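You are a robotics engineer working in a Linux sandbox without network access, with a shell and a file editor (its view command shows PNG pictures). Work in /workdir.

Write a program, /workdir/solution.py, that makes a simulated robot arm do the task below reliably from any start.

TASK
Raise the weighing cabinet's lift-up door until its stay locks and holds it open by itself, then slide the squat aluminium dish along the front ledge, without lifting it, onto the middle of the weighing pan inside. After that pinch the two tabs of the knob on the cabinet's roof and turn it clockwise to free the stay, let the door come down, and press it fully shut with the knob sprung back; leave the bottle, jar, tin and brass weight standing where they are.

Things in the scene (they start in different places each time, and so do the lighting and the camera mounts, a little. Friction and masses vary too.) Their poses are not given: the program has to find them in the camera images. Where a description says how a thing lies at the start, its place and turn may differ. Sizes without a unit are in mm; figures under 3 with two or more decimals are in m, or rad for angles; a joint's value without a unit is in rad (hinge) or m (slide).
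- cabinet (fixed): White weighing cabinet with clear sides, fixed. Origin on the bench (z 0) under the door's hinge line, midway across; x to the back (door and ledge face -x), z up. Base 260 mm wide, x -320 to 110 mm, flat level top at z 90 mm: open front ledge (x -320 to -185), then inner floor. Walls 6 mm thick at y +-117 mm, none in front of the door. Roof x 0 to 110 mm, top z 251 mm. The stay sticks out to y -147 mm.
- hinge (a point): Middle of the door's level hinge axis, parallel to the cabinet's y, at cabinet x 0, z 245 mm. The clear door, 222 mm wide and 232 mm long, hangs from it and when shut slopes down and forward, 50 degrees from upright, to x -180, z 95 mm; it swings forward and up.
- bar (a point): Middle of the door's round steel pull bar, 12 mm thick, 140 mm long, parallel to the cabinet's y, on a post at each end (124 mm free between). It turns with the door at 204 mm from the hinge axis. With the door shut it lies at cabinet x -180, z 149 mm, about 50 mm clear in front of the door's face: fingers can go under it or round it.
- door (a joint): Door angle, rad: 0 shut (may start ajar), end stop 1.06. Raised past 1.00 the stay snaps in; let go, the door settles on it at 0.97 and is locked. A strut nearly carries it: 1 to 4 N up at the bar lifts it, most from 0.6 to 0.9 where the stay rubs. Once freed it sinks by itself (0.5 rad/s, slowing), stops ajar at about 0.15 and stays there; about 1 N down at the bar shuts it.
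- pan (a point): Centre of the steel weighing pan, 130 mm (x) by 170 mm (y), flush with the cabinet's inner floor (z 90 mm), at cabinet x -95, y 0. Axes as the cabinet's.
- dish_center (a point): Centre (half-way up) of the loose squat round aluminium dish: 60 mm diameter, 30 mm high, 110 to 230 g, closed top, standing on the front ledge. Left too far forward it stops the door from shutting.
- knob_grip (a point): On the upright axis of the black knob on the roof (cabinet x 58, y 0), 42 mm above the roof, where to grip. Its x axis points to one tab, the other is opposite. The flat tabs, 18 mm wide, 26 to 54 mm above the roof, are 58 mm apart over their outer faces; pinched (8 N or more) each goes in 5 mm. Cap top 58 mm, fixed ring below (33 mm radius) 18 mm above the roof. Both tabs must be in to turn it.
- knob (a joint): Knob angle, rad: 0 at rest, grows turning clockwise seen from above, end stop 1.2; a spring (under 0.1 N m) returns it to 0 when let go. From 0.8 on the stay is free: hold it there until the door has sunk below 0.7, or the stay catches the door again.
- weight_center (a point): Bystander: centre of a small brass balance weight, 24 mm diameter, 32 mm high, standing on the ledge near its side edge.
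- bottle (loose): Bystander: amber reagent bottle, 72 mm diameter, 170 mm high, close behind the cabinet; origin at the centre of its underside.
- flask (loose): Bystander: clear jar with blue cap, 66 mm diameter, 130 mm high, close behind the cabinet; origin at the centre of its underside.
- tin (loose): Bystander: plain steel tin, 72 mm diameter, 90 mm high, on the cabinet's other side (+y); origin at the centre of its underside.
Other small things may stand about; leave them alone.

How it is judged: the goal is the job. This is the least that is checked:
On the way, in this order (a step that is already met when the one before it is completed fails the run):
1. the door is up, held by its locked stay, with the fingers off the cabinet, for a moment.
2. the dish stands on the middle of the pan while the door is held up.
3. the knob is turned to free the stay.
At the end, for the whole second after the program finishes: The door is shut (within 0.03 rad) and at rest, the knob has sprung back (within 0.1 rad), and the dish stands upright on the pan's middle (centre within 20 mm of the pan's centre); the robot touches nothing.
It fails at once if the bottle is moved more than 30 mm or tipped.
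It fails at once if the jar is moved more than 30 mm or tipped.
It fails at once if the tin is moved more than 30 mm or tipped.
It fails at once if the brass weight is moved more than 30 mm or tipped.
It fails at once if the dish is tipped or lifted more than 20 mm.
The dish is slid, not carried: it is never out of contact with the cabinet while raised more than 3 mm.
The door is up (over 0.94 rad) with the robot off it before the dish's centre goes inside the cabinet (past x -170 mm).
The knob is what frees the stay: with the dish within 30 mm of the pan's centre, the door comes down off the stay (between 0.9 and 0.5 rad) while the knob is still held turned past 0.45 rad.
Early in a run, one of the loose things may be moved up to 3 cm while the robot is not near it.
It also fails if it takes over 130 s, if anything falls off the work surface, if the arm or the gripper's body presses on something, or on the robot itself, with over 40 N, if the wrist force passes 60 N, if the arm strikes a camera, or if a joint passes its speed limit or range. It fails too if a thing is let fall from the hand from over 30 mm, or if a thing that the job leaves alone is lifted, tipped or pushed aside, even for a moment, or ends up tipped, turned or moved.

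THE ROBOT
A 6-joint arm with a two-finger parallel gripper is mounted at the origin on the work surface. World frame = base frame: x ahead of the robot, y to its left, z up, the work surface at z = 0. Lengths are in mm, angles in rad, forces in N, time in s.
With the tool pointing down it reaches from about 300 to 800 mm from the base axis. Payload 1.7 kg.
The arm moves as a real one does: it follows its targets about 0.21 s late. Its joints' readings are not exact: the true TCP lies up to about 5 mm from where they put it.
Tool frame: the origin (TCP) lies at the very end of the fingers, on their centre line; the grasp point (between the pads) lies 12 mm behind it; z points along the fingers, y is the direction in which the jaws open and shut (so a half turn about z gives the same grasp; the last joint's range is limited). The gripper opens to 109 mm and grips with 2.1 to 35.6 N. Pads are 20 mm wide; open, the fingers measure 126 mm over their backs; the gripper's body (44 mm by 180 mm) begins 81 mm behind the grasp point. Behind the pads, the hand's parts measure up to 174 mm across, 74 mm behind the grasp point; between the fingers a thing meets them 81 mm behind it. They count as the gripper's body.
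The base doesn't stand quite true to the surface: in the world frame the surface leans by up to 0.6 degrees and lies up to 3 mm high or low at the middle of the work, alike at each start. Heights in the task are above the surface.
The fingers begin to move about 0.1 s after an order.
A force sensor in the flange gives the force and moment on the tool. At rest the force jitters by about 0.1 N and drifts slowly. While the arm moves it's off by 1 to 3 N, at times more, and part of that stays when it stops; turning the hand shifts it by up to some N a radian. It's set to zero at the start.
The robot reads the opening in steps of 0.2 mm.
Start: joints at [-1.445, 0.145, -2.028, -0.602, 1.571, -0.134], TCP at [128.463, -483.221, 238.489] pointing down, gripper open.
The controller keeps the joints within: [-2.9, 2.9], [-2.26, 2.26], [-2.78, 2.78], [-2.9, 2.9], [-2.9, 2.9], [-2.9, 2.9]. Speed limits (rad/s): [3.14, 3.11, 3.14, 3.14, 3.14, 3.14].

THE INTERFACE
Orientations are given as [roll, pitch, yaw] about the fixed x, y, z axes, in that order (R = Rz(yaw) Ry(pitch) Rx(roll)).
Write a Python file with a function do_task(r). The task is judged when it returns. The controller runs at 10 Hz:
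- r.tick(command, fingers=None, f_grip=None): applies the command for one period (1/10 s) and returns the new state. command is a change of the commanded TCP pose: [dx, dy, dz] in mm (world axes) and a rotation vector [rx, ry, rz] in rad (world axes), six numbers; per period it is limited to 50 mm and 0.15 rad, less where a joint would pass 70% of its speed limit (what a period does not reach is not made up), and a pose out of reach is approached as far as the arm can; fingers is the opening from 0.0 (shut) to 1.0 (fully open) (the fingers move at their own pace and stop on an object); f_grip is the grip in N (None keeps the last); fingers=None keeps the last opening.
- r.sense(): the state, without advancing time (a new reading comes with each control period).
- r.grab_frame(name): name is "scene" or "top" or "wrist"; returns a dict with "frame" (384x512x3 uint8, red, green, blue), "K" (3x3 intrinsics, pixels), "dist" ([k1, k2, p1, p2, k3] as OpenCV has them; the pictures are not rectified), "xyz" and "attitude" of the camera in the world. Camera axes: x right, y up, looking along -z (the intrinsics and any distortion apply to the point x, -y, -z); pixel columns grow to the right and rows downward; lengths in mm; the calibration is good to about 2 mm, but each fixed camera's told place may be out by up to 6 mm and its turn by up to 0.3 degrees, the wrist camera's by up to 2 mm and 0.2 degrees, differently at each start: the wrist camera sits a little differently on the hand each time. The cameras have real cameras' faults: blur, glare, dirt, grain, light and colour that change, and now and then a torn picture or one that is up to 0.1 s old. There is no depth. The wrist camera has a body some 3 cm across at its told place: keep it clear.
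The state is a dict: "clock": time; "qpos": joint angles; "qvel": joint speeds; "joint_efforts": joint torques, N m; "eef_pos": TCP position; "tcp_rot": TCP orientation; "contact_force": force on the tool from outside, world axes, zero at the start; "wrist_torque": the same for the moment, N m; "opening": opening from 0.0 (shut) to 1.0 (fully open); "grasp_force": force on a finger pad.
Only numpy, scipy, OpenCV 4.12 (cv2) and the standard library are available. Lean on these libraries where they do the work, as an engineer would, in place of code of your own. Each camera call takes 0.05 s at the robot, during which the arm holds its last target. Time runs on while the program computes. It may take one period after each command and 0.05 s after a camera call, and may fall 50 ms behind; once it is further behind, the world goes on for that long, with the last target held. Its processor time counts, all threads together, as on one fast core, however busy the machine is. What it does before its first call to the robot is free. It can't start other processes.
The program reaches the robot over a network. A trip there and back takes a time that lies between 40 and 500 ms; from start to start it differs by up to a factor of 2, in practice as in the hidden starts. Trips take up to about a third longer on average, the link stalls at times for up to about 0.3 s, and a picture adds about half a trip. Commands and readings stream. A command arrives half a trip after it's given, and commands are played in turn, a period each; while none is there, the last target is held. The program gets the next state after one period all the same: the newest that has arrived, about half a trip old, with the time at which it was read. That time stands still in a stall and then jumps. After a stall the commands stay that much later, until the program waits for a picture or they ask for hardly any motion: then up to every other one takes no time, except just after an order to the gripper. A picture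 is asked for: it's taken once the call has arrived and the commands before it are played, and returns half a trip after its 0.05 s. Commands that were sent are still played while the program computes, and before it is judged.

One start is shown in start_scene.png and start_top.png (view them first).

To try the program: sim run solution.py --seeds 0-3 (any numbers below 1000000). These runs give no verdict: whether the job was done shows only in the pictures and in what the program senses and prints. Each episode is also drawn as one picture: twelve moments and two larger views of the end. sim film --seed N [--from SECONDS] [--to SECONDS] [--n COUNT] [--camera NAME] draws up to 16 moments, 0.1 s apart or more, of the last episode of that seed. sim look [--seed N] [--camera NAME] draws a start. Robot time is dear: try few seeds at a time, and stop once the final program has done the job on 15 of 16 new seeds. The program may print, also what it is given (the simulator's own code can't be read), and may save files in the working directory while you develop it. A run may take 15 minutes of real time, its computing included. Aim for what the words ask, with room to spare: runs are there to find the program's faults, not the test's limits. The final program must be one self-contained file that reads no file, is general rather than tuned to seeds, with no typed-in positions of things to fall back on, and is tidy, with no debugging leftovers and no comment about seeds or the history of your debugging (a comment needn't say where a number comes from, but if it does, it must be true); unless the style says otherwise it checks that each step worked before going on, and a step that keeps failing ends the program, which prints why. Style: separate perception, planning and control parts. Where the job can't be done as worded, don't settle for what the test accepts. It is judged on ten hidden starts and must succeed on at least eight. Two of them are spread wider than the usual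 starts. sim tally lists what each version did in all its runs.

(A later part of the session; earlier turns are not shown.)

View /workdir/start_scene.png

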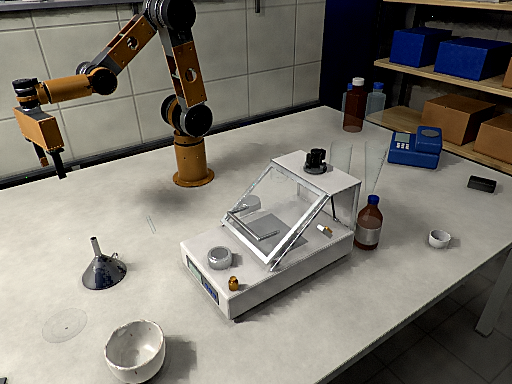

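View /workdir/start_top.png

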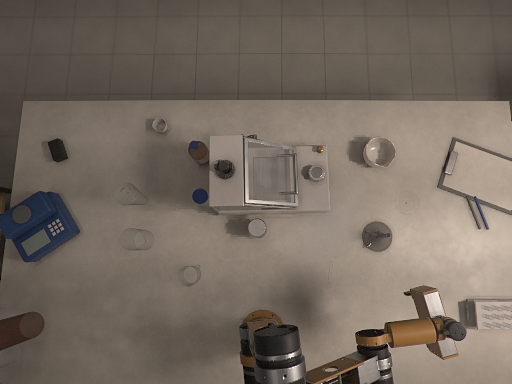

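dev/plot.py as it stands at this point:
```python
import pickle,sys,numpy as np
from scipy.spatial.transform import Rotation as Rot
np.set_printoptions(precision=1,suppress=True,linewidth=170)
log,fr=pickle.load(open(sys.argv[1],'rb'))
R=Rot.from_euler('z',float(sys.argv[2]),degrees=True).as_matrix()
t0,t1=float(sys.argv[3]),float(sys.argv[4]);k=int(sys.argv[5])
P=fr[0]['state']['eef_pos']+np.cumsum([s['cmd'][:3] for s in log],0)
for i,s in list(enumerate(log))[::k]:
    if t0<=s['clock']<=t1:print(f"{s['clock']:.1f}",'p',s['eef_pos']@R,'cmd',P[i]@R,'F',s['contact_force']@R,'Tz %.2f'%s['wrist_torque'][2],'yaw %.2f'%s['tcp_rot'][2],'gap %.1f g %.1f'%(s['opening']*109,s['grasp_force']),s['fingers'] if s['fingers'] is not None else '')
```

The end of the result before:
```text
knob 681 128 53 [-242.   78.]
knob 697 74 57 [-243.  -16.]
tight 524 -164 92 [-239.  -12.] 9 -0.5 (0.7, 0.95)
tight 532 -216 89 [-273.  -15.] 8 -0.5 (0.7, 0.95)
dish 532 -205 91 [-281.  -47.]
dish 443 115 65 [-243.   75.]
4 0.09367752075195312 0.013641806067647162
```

```bash
cd /workdir; sim run dev/run.py --seeds 0,3,28
```

```text
seed 0: ran (69.0 s, 1.9 s of it while the program computed)
  peaks (forces smoothed over 0.04 s; joint_speed as a share of its limit): {'wrist_N': 26.68, 'joint_speed': 0.35}
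  printed:
      0.6 s  find cabinet: at (668, -7) mm, turned 56 degrees
      5.8 s  survey: door at 0.08 rad, dish at [-268.   11.] mm
     20.6 s  raise door: locked at 0.98 rad
     31.8 s  slide dish: 4.6 mm from the pan's middle
     44.9 s  free stay failed: the hand met something (36 N)
     56.7 s  free stay: door down to 0.16 rad, knob back at -0.00 rad
     67.5 s  shut door: door at 0.005 rad
    Done: the dish is on the pan, the door is shut and the knob is back.
    saved data/run_1559.pkl
seed 3: ran (62.59 s, 2.22 s of it while the program computed)
  peaks (forces smoothed over 0.04 s; joint_speed as a share of its limit): {'wrist_N': 15.77, 'joint_speed': 0.34}
  printed:
      0.8 s  find cabinet: at (653, -101) mm, turned 76 degrees
      6.0 s  survey: door at 0.10 rad, dish at [-256.   40.] mm
     21.3 s  raise door: locked at 0.99 rad
     32.4 s  slide dish: 3.6 mm from the pan's middle
     48.5 s  free stay: door down to 0.14 rad, knob back at -0.01 rad
     61.1 s  shut door: door at 0.011 rad
    Done: the dish is on the pan, the door is shut and the knob is back.
    saved data/run_2324.pkl
seed 28: ran (70.78 s, 2.16 s of it while the program computed)
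  peaks (forces smoothed over 0.04 s; joint_speed as a share of its limit): {'wrist_N': 41.74, 'joint_speed': 0.38}
  printed:
      0.7 s  find cabinet: at (587, 224) mm, turned 55 degrees
      6.5 s  survey: door at 0.02 rad, dish at [-248.  -22.] mm
     21.9 s  raise door: locked at 0.98 rad
     32.9 s  slide dish: 2.5 mm from the pan's middle
     49.0 s  free stay: door down to 0.18 rad, knob back at -0.00 rad
     60.9 s  shut door failed: the door is still ajar (0.026 rad)
     69.3 s  shut door: door at 0.009 rad
    Done: the dish is on the pan, the door is shut and the knob is back.
    saved data/run_9768.pkl
seed 0 drawn, picture: /workdir/pics/film_6_0.png
seed 3 drawn, picture: /workdir/pics/film_6_3.png
seed 28 drawn, picture: /workdir/pics/film_6_28.png
3 run
```

```bash
cd /workdir; python3 dev/plot.py data/run_1559.pkl 56 36 54 3; echo; python3 dev/plot.py data/run_9768.pkl 55 11 20 4; echo;  python3 dev/plot.py data/run_9768.pkl 55 38 47 4; echo; python3 dev/plot.py data/run_9768.pkl 55 54 69 3
```

```text
36.5 p [ 429.3 -555.1  330.2] cmd [ 429.8 -554.8  326.7] F [-3.   3.1 -0. ] Tz 0.02 yaw -0.60 gap 109.0 g 0.0 
36.8 p [ 429.4 -555.1  329.9] cmd [ 430.2 -554.6  305.2] F [-3.   2.9  0.2] Tz 0.02 yaw -0.60 gap 87.9 g 0.0 
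37.1 p [ 429.7 -554.9  314.8] cmd [ 430.4 -554.2  283.3] F [-2.9  2.8  0.3] Tz 0.01 yaw -0.60 gap 85.0 g 0.0 
37.4 p [ 429.9 -554.5  291.7] cmd [ 430.4 -554.2  280.6] F [-2.2  2.5  0.3] Tz 0.02 yaw -0.60 gap 85.0 g 0.0 
37.7 p [ 430.  -554.5  282.2] cmd [ 430.4 -554.2  280.6] F [-2.8  3.   0.3] Tz 0.02 yaw -0.60 gap 85.0 g 0.0 
38.4 p [ 430.1 -554.5  281.6] cmd [ 430.4 -554.2  280.6] F [-3.   2.8  0.2] Tz 0.02 yaw -0.60 gap 84.8 g 0.0 
38.7 p [ 429.4 -554.9  281.4] cmd [ 430.4 -554.2  280.6] F [-12.4  12.6   6.6] Tz -0.09 yaw -0.60 gap 46.8 g 20.4 
39.0 p [ 429.4 -554.9  281.3] cmd [ 430.1 -554.1  280.7] F [-12.6  12.5  10. ] Tz -0.09 yaw -0.60 gap 47.0 g 20.1 
39.3 p [ 429.4 -554.9  281.3] cmd [ 429.9 -554.   280.9] F [-12.6  12.7  10. ] Tz -0.09 yaw -0.60 gap 47.0 g 20.1 
39.6 p [ 429.4 -554.9  281.3] cmd [ 429.6 -553.8  281.1] F [-11.9  12.6  10.6] Tz 0.05 yaw -0.61 gap 47.0 g 20.1 
39.9 p [ 429.6 -554.8  281.3] cmd [ 429.4 -553.7  281.3] F [-8.   9.8 10.4] Tz 0.07 yaw -0.73 gap 47.0 g 20.1 
40.2 p [ 429.7 -554.8  281.3] cmd [ 429.3 -553.6  281.5] F [-3.4  6.4  8.8] Tz 0.09 yaw -0.89 gap 47.0 g 20.0 
40.5 p [ 429.9 -554.8  281.4] cmd [ 429.4 -553.6  281.6] F [0.1 3.  5.7] Tz 0.08 yaw -1.04 gap 47.0 g 20.0 
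40.8 p [ 430.1 -554.8  281.4] cmd [ 429.5 -553.5  281.6] F [ 4.6 -2.4  2.6] Tz 0.11 yaw -1.20 gap 46.8 g 20.0 
41.1 p [ 430.2 -554.9  281.5] cmd [ 429.7 -553.6  281.7] F [ 7.9 -7.9 -0.7] Tz 0.12 yaw -1.37 gap 46.8 g 20.0 
41.4 p [ 430.3 -555.1  281.6] cmd [ 429.9 -553.8  281.6] F [ 11.5 -12.6  -4.5] Tz 0.14 yaw -1.51 gap 46.7 g 20.0 
41.7 p [ 430.3 -555.1  281.6] cmd [ 430.3 -554.2  281.5] F [ 13.  -15.9  -3.7] Tz 0.14 yaw -1.62 gap 46.7 g 20.0 
42.0 p [ 430.3 -555.1  281.6] cmd [ 430.6 -554.5  281.5] F [ 11.4 -14.8  -2.9] Tz 0.12 yaw -1.60 gap 46.7 g 20.0 
42.3 p [ 430.4 -555.   281.5] cmd [ 430.8 -554.8  281.4] F [ 3.  -3.4  2.3] Tz 0.08 yaw -1.46 gap 46.8 g 20.0 
42.6 p [ 430.3 -555.1  281.5] cmd [ 430.9 -554.8  281.5] F [-6.   7.5  5.8] Tz 0.06 yaw -1.30 gap 47.0 g 20.0 
42.9 p [ 430.1 -555.   281.4] cmd [ 430.8 -554.8  281.6] F [-7.2  9.7  7.8] Tz 0.04 yaw -1.15 gap 47.0 g 20.0 
43.2 p [ 429.9 -555.   281.4] cmd [ 430.7 -554.6  281.7] F [-10.4  13.8  10.4] Tz 0.03 yaw -0.98 gap 47.0 g 20.1 
43.5 p [ 429.7 -555.   281.3] cmd [ 430.5 -554.4  281.9] F [-14.7  16.9  12.1] Tz 0.03 yaw -0.83 gap 47.0 g 20.1 
43.8 p [ 429.5 -555.1  281.3] cmd [ 430.2 -554.2  282.2] F [-17.6  19.1  14.1] Tz 0.02 yaw -0.67 gap 47.1 g 20.1 
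44.1 p [ 430.1 -554.8  281.1] cmd [ 429.7 -553.9  282.5] F [-3.5  2.2 -0. ] Tz 0.01 yaw -0.60 gap 66.7 g 0.0 
44.4 p [ 430.1 -554.2  280.7] cmd [ 429.8 -554.   286.4] F [-2.8  3.3 -0.4] Tz 0.02 yaw -0.60 gap 85.0 g 0.0 
44.7 p [ 429.6 -553.4  282. ] cmd [ 429.9 -554.7  317.8] F [-2.6  2.7 -0.3] Tz 0.02 yaw -0.60 gap 104.1 g 0.0 
45.0 p [ 430.2 -554.2  303.4] cmd [ 430.  -555.   329.3] F [-2.4  2.4 -1.5] Tz 0.02 yaw -0.59 gap 109.0 g 0.0 
45.3 p [ 430.6 -554.9  327.4] cmd [ 430.  -555.   329.3] F [-2.3  3.4 -0.2] Tz 0.02 yaw -0.59 gap 109.0 g 0.0 
46.0 p [ 429.6 -555.3  330.1] cmd [ 429.8 -555.   327.3] F [-2.7  3.2 -0.6] Tz 0.02 yaw -0.60 gap 109.0 g 0.0 
46.3 p [ 429.6 -555.3  330.1] cmd [ 429.7 -554.7  306.1] F [-2.7  3.3 -0.4] Tz 0.02 yaw -0.60 gap 87.4 g 0.0 
46.6 p [ 429.3 -555.   318.8] cmd [ 429.9 -554.1  283.5] F [-2.8  2.1  0.3] Tz 0.02 yaw -0.60 gap 85.0 g 0.0 
46.9 p [ 429.1 -554.7  294.1] cmd [ 429.9 -554.1  280.7] F [-1.5  3.6  0.7] Tz 0.02 yaw -0.60 gap 85.0 g 0.0 
47.2 p [ 429.1 -554.8  282.6] cmd [ 429.9 -554.1  280.7] F [-2.1  3.1  0. ] Tz 0.03 yaw -0.60 gap 85.0 g 0.0 
47.9 p [ 429.1 -554.8  281.6] cmd [ 429.9 -554.1  280.7] F [-2.5  2.7  0.4] Tz 0.02 yaw -0.60 gap 85.0 g 0.0 
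48.2 p [ 429.3 -554.8  281.8] cmd [ 429.9 -554.1  280.7] F [-6.6  6.   8.2] Tz -0.04 yaw -0.60 gap 47.0 g 20.2 
48.5 p [ 429.3 -554.8  281.8] cmd [ 429.8 -554.1  280.8] F [-7.1  6.2  6.4] Tz -0.04 yaw -0.60 gap 47.0 g 20.0 
48.8 p [ 429.3 -554.8  281.8] cmd [ 429.7 -554.1  280.9] F [-7.2  6.2  6.4] Tz -0.03 yaw -0.60 gap 47.0 g 20.0 
49.1 p [ 429.3 -554.8  281.8] cmd [ 429.6 -554.1  281. ] F [-7.2  5.5  6.6] Tz 0.06 yaw -0.61 gap 46.8 g 20.0 
49.4 p [ 429.4 -554.7  281.8] cmd [ 429.6 -554.   281. ] F [-2.6  3.7  5.3] Tz 0.08 yaw -0.74 gap 46.8 g 20.0 
49.7 p [ 429.6 -554.7  281.9] cmd [ 429.6 -554.   281.1] F [0.4 0.3 3.7] Tz 0.09 yaw -0.89 gap 46.8 g 20.0 
50.0 p [ 429.8 -554.7  281.9] cmd [ 429.7 -554.   281.1] F [ 4.8 -4.7  0.1] Tz 0.10 yaw -1.05 gap 46.8 g 20.0 
50.3 p [ 429.9 -554.8  282. ] cmd [ 429.9 -554.2  281. ] F [ 8.5 -8.8 -3.3] Tz 0.11 yaw -1.21 gap 46.7 g 20.0 
50.6 p [ 430.1 -554.9  281.9] cmd [ 430.1 -554.3  281. ] F [  7.7 -10.2  -0.4] Tz 0.12 yaw -1.35 gap 46.8 g 20.0 
50.9 p [ 430.3 -555.2  282. ] cmd [ 430.4 -554.6  281. ] F [ 7.5 -8.8  0.3] Tz 0.13 yaw -1.52 gap 46.8 g 20.0 
51.2 p [ 430.4 -555.4  281.9] cmd [ 430.6 -554.8  281. ] F [ 5.1 -7.1  1.6] Tz 0.12 yaw -1.62 gap 46.8 g 20.0 
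51.5 p [ 430.5 -555.5  281.9] cmd [ 430.7 -554.9  281. ] F [ 2.3 -4.4  1.4] Tz 0.11 yaw -1.64 gap 46.8 g 20.0 
51.8 p [ 430.5 -555.5  281.9] cmd [ 430.7 -555.   281. ] F [ 2.7 -5.9  1. ] Tz 0.11 yaw -1.65 gap 46.8 g 20.0 
52.5 p [ 430.5 -555.5  281.9] cmd [ 430.8 -555.2  281. ] F [ 3.2 -6.   0.4] Tz 0.11 yaw -1.65 gap 46.8 g 20.0 
52.8 p [ 430.5 -555.5  281.9] cmd [ 430.8 -555.4  281. ] F [ 3.1 -5.6  1.2] Tz 0.10 yaw -1.62 gap 46.8 g 20.0 
53.1 p [ 430.4 -555.4  281.9] cmd [ 430.9 -555.5  281. ] F [ 1.1 -1.4  3.5] Tz 0.09 yaw -1.50 gap 46.8 g 20.0 
53.5 p [ 430.3 -555.2  281.8] cmd [ 430.9 -555.5  281.1] F [-2.8  3.6  7. ] Tz 0.07 yaw -1.34 gap 46.8 g 20.0 
53.7 p [ 430.2 -555.2  281.8] cmd [ 430.9 -555.5  281.1] F [-5.3  7.6  9. ] Tz 0.06 yaw -1.19 gap 47.0 g 20.0 

11.3 p [ 336.4 -359.3  140.3] cmd [ 335.9 -360.4  136.4] F [ 1.  -0.2  0.6] Tz 0.01 yaw -0.58 gap 28.1 g 0.0 
12.2 p [ 335.6 -360.7  137.3] cmd [ 335.9 -360.4  136.4] F [0.8 0.6 0.2] Tz 0.01 yaw -0.59 gap 28.1 g 0.0 
12.6 p [ 336.9 -360.7  138. ] cmd [ 335.9 -360.4  136.5] F [4.4 2.5 2.2] Tz -0.07 yaw -0.59 gap 11.7 g 11.0 
13.0 p [ 336.9 -360.7  138. ] cmd [ 335.4 -360.4  137.7] F [4.3 2.3 2.4] Tz -0.07 yaw -0.59 gap 11.7 g 11.0 
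13.4 p [ 336.9 -360.7  137.9] cmd [ 329.2 -360.4  151.8] F [ 9.2 -3.   5.1] Tz -0.08 yaw -0.59 gap 11.7 g 11.0 
13.8 p [ 331.7 -360.6  148.4] cmd [ 323.9 -360.6  167.6] F [11.5 -7.4  4.2] Tz -0.11 yaw -0.59 gap 11.7 g 11.0 
14.2 p [ 325.7 -360.5  163.2] cmd [ 319.8 -360.7  183.8] F [10.4 -9.2  1.6] Tz -0.12 yaw -0.59 gap 11.7 g 11.0 
14.6 p [ 320.8 -360.4  178.6] cmd [ 317.  -361.   200.3] F [ 8.1 -8.5 -0.1] Tz -0.13 yaw -0.59 gap 11.7 g 11.0 
15.0 p [ 317.4 -360.4  194. ] cmd [ 315.5 -361.2  217. ] F [ 7.  -8.  -0.5] Tz -0.12 yaw -0.59 gap 11.7 g 11.0 
15.4 p [ 315.1 -360.3  210.5] cmd [ 315.2 -361.4  233.7] F [ 6.3 -6.7 -0.5] Tz -0.11 yaw -0.59 gap 11.7 g 11.0 
15.8 p [ 314.3 -360.1  226.1] cmd [ 316.4 -361.5  250.4] F [ 4.8 -5.8 -2.1] Tz -0.11 yaw -0.59 gap 11.7 g 11.0 
16.2 p [ 314.7 -360.1  241.7] cmd [ 318.9 -361.4  266.9] F [ 8.3 -0.8 -2. ] Tz -0.09 yaw -0.59 gap 11.7 g 11.0 
16.6 p [ 316.5 -359.9  257.6] cmd [ 323.1 -361.1  283.2] F [ 9.2  0.9 -3.1] Tz -0.08 yaw -0.59 gap 11.7 g 11.0 
17.0 p [ 319.6 -359.8  273.5] cmd [ 328.5 -360.7  299.1] F [ 3.   5.6 -2.8] Tz -0.06 yaw -0.59 gap 11.7 g 11.0 
17.4 p [ 324.5 -359.7  291.3] cmd [ 335.  -360.4  314.5] F [-3.7  6.7 -0.8] Tz -0.10 yaw -0.59 gap 11.7 g 11.0 
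17.8 p [ 330.3 -359.5  307. ] cmd [ 342.5 -360.   329.4] F [-9.   9.8  1.9] Tz -0.11 yaw -0.59 gap 11.7 g 11.0 
18.2 p [ 337.4 -359.3  322.5] cmd [ 350.2 -359.5  342.6] F [-11.3  12.    4.7] Tz -0.12 yaw -0.59 gap 11.9 g 11.1 
18.6 p [ 347.  -359.1  339.3] cmd [ 350.8 -359.3  343.8] F [ 8.3  1.9 -6.1] Tz -0.07 yaw -0.59 gap 11.7 g 11.0 
19.0 p [ 347.6 -358.9  340.5] cmd [ 346.5 -359.5  336.6] F [  4.2  -7.1 -15.1] Tz -0.05 yaw -0.59 gap 11.7 g 11.0 
19.4 p [ 347.1 -359.2  339.3] cmd [ 344.3 -359.9  332.8] F [-12.4   8.4   7.6] Tz -0.07 yaw -0.59 gap 11.9 g 11.0 
19.8 p [ 344.4 -359.7  333.3] cmd [ 344.  -359.9  337.4] F [0.7 0.6 0.5] Tz 0.01 yaw -0.58 gap 27.6 g 0.0 

38.2 p [ 578.2 -349.9  330. ] cmd [ 578.8 -350.9  312.2] F [0.4 0.1 0.7] Tz 0.01 yaw -0.60 gap 106.5 g 0.0 
38.6 p [ 578.9 -350.3  318.1] cmd [ 579.1 -352.6  279.9] F [0.7 1.  0.5] Tz 0.01 yaw -0.59 gap 85.0 g 0.0 
39.0 p [ 579.3 -351.3  285.4] cmd [ 579.1 -352.7  276.9] F [0.4 0.1 0.4] Tz 0.00 yaw -0.58 gap 85.0 g 0.0 
39.8 p [ 578.8 -353.   277.8] cmd [ 579.1 -352.7  276.9] F [0.7 0.5 0.8] Tz 0.01 yaw -0.59 gap 85.0 g 0.0 
40.2 p [ 578.6 -353.2  277.8] cmd [ 579.1 -352.7  276.9] F [-2.3  1.3  3. ] Tz -0.07 yaw -0.59 gap 53.9 g 3.6 
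40.6 p [ 577.6 -354.   277.8] cmd [ 578.4 -352.3  277.4] F [-29.6  18.6  21.8] Tz -0.28 yaw -0.59 gap 47.9 g 20.1 
41.0 p [ 577.4 -353.9  277.8] cmd [ 577.5 -351.8  278. ] F [-28.8  15.6  21.5] Tz -0.28 yaw -0.59 gap 47.3 g 20.1 
41.4 p [ 577.  -353.6  277.9] cmd [ 576.8 -351.6  278.5] F [-14.1   7.2  13.8] Tz 0.07 yaw -0.66 gap 47.1 g 20.1 
41.8 p [ 576.7 -353.5  278. ] cmd [ 576.4 -351.6  278.8] F [-6.9  3.1 10.2] Tz 0.08 yaw -0.86 gap 47.0 g 20.0 
42.2 p [ 576.6 -353.4  278.1] cmd [ 576.2 -351.6  279. ] F [-5.2  2.3  8.8] Tz 0.08 yaw -1.06 gap 47.0 g 20.0 
42.6 p [ 576.4 -353.4  278.1] cmd [ 576.1 -351.6  279.2] F [-7.7  3.4  7.7] Tz 0.09 yaw -1.27 gap 47.0 g 20.0 
43.0 p [ 576.4 -353.3  278.1] cmd [ 575.8 -351.6  279.3] F [-8.7  5.7  7.6] Tz 0.09 yaw -1.48 gap 47.0 g 20.0 
43.4 p [ 576.3 -353.2  278.1] cmd [ 575.6 -351.5  279.5] F [-8.5  4.6  7. ] Tz 0.09 yaw -1.62 gap 47.0 g 20.0 
43.8 p [ 576.1 -353.2  278.1] cmd [ 575.4 -351.5  279.6] F [-4.6  2.8  5.2] Tz 0.10 yaw -1.63 gap 47.0 g 20.0 
44.7 p [ 575.8 -353.1  278.3] cmd [ 575.4 -351.6  279.6] F [ 8.1 -6.5 -4.9] Tz 0.10 yaw -1.63 gap 46.8 g 20.0 
45.0 p [ 575.8 -353.1  278.4] cmd [ 575.5 -351.9  279.4] F [ 8.1 -8.  -5.5] Tz 0.09 yaw -1.60 gap 46.8 g 20.0 
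45.5 p [ 575.9 -353.1  278.4] cmd [ 575.6 -352.2  279.3] F [11.2 -8.9 -4.7] Tz 0.08 yaw -1.42 gap 46.8 g 20.0 
45.9 p [ 576.  -353.1  278.4] cmd [ 575.9 -352.6  279.2] F [14.4 -9.3 -4.4] Tz 0.06 yaw -1.20 gap 46.8 g 20.0 
46.3 p [ 576.1 -353.1  278.5] cmd [ 576.2 -352.9  279. ] F [ 16.4 -10.6  -6.2] Tz 0.04 yaw -0.99 gap 46.7 g 20.0 
46.7 p [ 576.2 -353.1  278.6] cmd [ 576.6 -353.3  278.8] F [ 17.7 -11.6  -7.1] Tz 0.04 yaw -0.78 gap 46.7 g 20.0 

54.3 p [ 327.  -357.6  201. ] cmd [ 328.3 -358.6  164.9] F [ 0.9 -0.4  0.5] Tz 0.01 yaw -0.60 gap 28.1 g 0.0 
54.6 p [ 327.5 -358.3  175.9] cmd [ 328.3 -358.7  162.2] F [ 0.   0.7 -0.1] Tz -0.00 yaw -0.59 gap 28.1 g 0.0 
54.9 p [ 327.9 -358.7  163.8] cmd [ 328.3 -358.7  162.2] F [0.1 0.2 0.5] Tz -0.00 yaw -0.59 gap 28.1 g 0.0 
55.6 p [ 328.  -359.   163.1] cmd [ 328.3 -358.7  162.2] F [0.4 0.1 0.4] Tz 0.00 yaw -0.59 gap 28.1 g 0.0 
55.9 p [ 326.8 -359.   162.3] cmd [ 328.3 -358.7  162.1] F [-1.3 -2.7 -0.7] Tz -0.01 yaw -0.59 gap 11.9 g 6.0 
56.2 p [ 326.8 -359.   162.3] cmd [ 328.3 -358.7  162.1] F [-1.4 -2.6 -0.9] Tz -0.00 yaw -0.59 gap 11.9 g 6.0 
56.5 p [ 326.8 -358.9  162.3] cmd [ 331.2 -358.8  154.6] F [-3.1 -3.9 -0.9] Tz 0.01 yaw -0.59 gap 11.9 g 6.0 
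56.8 p [ 327.8 -359.   159.6] cmd [ 336.  -359.   143.4] F [-3.2  4.6 -0.6] Tz -0.02 yaw -0.59 gap 11.9 g 6.0 
57.1 p [ 331.8 -359.   149.8] cmd [ 341.6 -359.1  132.6] F [-2.3  4.6  0.5] Tz -0.03 yaw -0.59 gap 11.9 g 6.0 
57.4 p [ 337.  -359.1  138.5] cmd [ 343.6 -359.1  129.1] F [-1.6  5.  -0.4] Tz -0.04 yaw -0.59 gap 11.9 g 6.0 
57.7 p [ 340.1 -360.6  131.6] cmd [ 343.4 -359.   129.2] F [-11.2   2.6  11.5] Tz -0.03 yaw -0.59 gap 14.4 g 6.0 
58.0 p [ 340.8 -360.8  130.4] cmd [ 340.8 -359.2  133.1] F [-11.8   1.9  12.1] Tz -0.02 yaw -0.59 gap 15.7 g 6.0 
58.3 p [ 340.8 -360.8  130.5] cmd [ 339.9 -359.4  134.1] F [-11.6   1.7  10.6] Tz -0.02 yaw -0.59 gap 15.7 g 6.0 
58.6 p [ 341.3 -359.9  132.7] cmd [ 339.5 -359.7  134.1] F [0.3 0.1 0.4] Tz 0.01 yaw -0.59 gap 24.7 g 0.0 
58.9 p [ 340.3 -359.5  134.8] cmd [ 339.5 -359.6  159.3] F [ 0.7 -0.2  0.1] Tz 0.02 yaw -0.59 gap 28.1 g 0.0 
59.2 p [ 337.9 -358.   141.1] cmd [ 339.4 -359.   192.9] F [ 0.3  0.5 -1.2] Tz 0.01 yaw -0.59 gap 28.1 g 0.0 
59.5 p [ 338.6 -359.1  174.5] cmd [ 339.4 -358.9  197.1] F [ 0.6  0.1 -0.5] Tz 0.01 yaw -0.59 gap 28.1 g 0.0 
59.8 p [ 338.7 -359.3  196.2] cmd [ 339.4 -358.9  197.1] F [0.2 0.6 0.1] Tz 0.01 yaw -0.59 gap 41.4 g 0.0 
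60.1 p [ 338.6 -359.2  197.1] cmd [ 339.4 -358.9  197.1] F [ 0.2  0.2 -0.5] Tz 0.00 yaw -0.59 gap 89.3 g 0.0 
60.4 p [ 338.8 -359.4  197.8] cmd [ 339.4 -358.9  197.1] F [ 0.6  0.7 -0.6] Tz 0.01 yaw -0.59 gap 108.9 g 0.0 
61.8 p [ 339.1 -359.2  198. ] cmd [ 339.4 -358.9  197.1] F [ 0.6  0.4 -0. ] Tz 0.01 yaw -0.59 gap 109.0 g 0.0 
62.1 p [ 339.1 -359.2  198. ] cmd [ 339.4 -358.9  197.1] F [ 0.4  0.3 -0.2] Tz 0.01 yaw -0.59 gap 75.2 g 0.0 
62.4 p [ 339.1 -359.2  197.9] cmd [ 339.4 -358.9  197.1] F [ 0.4  0.1 -0.3] Tz 0.01 yaw -0.59 gap 31.3 g 0.0 
62.7 p [ 339.1 -359.2  197.9] cmd [ 339.  -358.7  189. ] F [ 0.5  0.3 -0.1] Tz 0.01 yaw -0.59 gap 28.1 g 0.0 
63.0 p [ 339.1 -359.2  198. ] cmd [ 337.9 -358.1  164.7] F [ 0.8  0.5 -0.3] Tz 0.01 yaw -0.59 gap 28.1 g 0.0 
63.2 p [ 338.9 -359.   182.2] cmd [ 336.9 -357.6  143. ] F [1.3 1.  0.9] Tz 0.01 yaw -0.59 gap 28.1 g 0.0 
63.6 p [ 338.  -357.6  156. ] cmd [ 336.8 -357.5  140.3] F [ 0.3 -0.3 -0.3] Tz 0.01 yaw -0.60 gap 28.1 g 0.0 
63.9 p [ 337.3 -356.9  142.2] cmd [ 336.8 -357.5  140.3] F [0.6 0.5 0.1] Tz 0.00 yaw -0.60 gap 28.1 g 0.0 
64.6 p [ 336.5 -357.8  141.2] cmd [ 336.8 -357.5  140.3] F [0.8 0.4 0.4] Tz 0.01 yaw -0.60 gap 28.1 g 0.0 
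64.9 p [ 337.7 -357.9  141.9] cmd [ 336.9 -357.4  140.4] F [6.4 5.  3.8] Tz 0.05 yaw -0.60 gap 11.9 g 6.0 
65.2 p [ 337.7 -357.9  142. ] cmd [ 337.1 -357.2  140.4] F [6.4 5.  3.5] Tz 0.06 yaw -0.60 gap 11.9 g 6.0 
65.5 p [ 337.7 -357.9  141.9] cmd [ 341.4 -357.1  133.2] F [6.3 5.1 3.3] Tz 0.06 yaw -0.60 gap 11.9 g 6.0 
65.8 p [ 338.4 -358.2  140.3] cmd [ 343.7 -356.8  129.6] F [ 2.8  6.4 10.4] Tz 0.06 yaw -0.60 gap 11.9 g 6.0 
66.1 p [ 338.8 -359.7  132.5] cmd [ 343.7 -356.8  129.8] F [-9.   0.7 11.4] Tz 0.04 yaw -0.61 gap 11.9 g 6.0 
66.4 p [ 339.  -359.8  130.7] cmd [ 341.1 -357.   133.7] F [-11.4   0.3  11.3] Tz 0.04 yaw -0.61 gap 12.2 g 6.0 
66.7 p [ 339.  -359.7  130.7] cmd [ 340.1 -357.3  134.6] F [-11.   -0.1  10.4] Tz 0.04 yaw -0.61 gap 12.2 g 6.0 
67.0 p [ 339.5 -358.6  132.9] cmd [ 339.8 -357.5  134.7] F [ 0.5  0.4 -0. ] Tz 0.00 yaw -0.60 gap 23.6 g 0.0 
67.3 p [ 339.2 -357.9  135. ] cmd [ 339.7 -357.4  159.9] F [ 0.3  0.2 -0.4] Tz 0.00 yaw -0.60 gap 28.1 g 0.0 
67.6 p [ 338.1 -356.1  141.2] cmd [ 339.3 -356.9  193.5] F [ 1.  -0.  -0.4] Tz 0.02 yaw -0.60 gap 28.1 g 0.0 
67.9 p [ 338.8 -357.1  175.1] cmd [ 339.3 -356.8  197.7] F [ 0.1 -0.1 -0.1] Tz 0.00 yaw -0.60 gap 28.1 g 0.0 
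68.2 p [ 338.8 -357.1  196.5] cmd [ 339.3 -356.8  197.7] F [ 0.2 -0.1  0.5] Tz 0.01 yaw -0.60 gap 39.0 g 0.0 
68.5 p [ 338.7 -356.9  197.7] cmd [ 339.3 -356.8  197.7] F [ 0.2  0.1 -0.4] Tz 0.01 yaw -0.60 gap 89.3 g 0.0 
68.8 p [ 338.9 -357.1  198.4] cmd [ 339.3 -356.8  197.7] F [ 0.7  0.1 -0.5] Tz 0.01 yaw -0.60 gap 108.9 g 0.0
```

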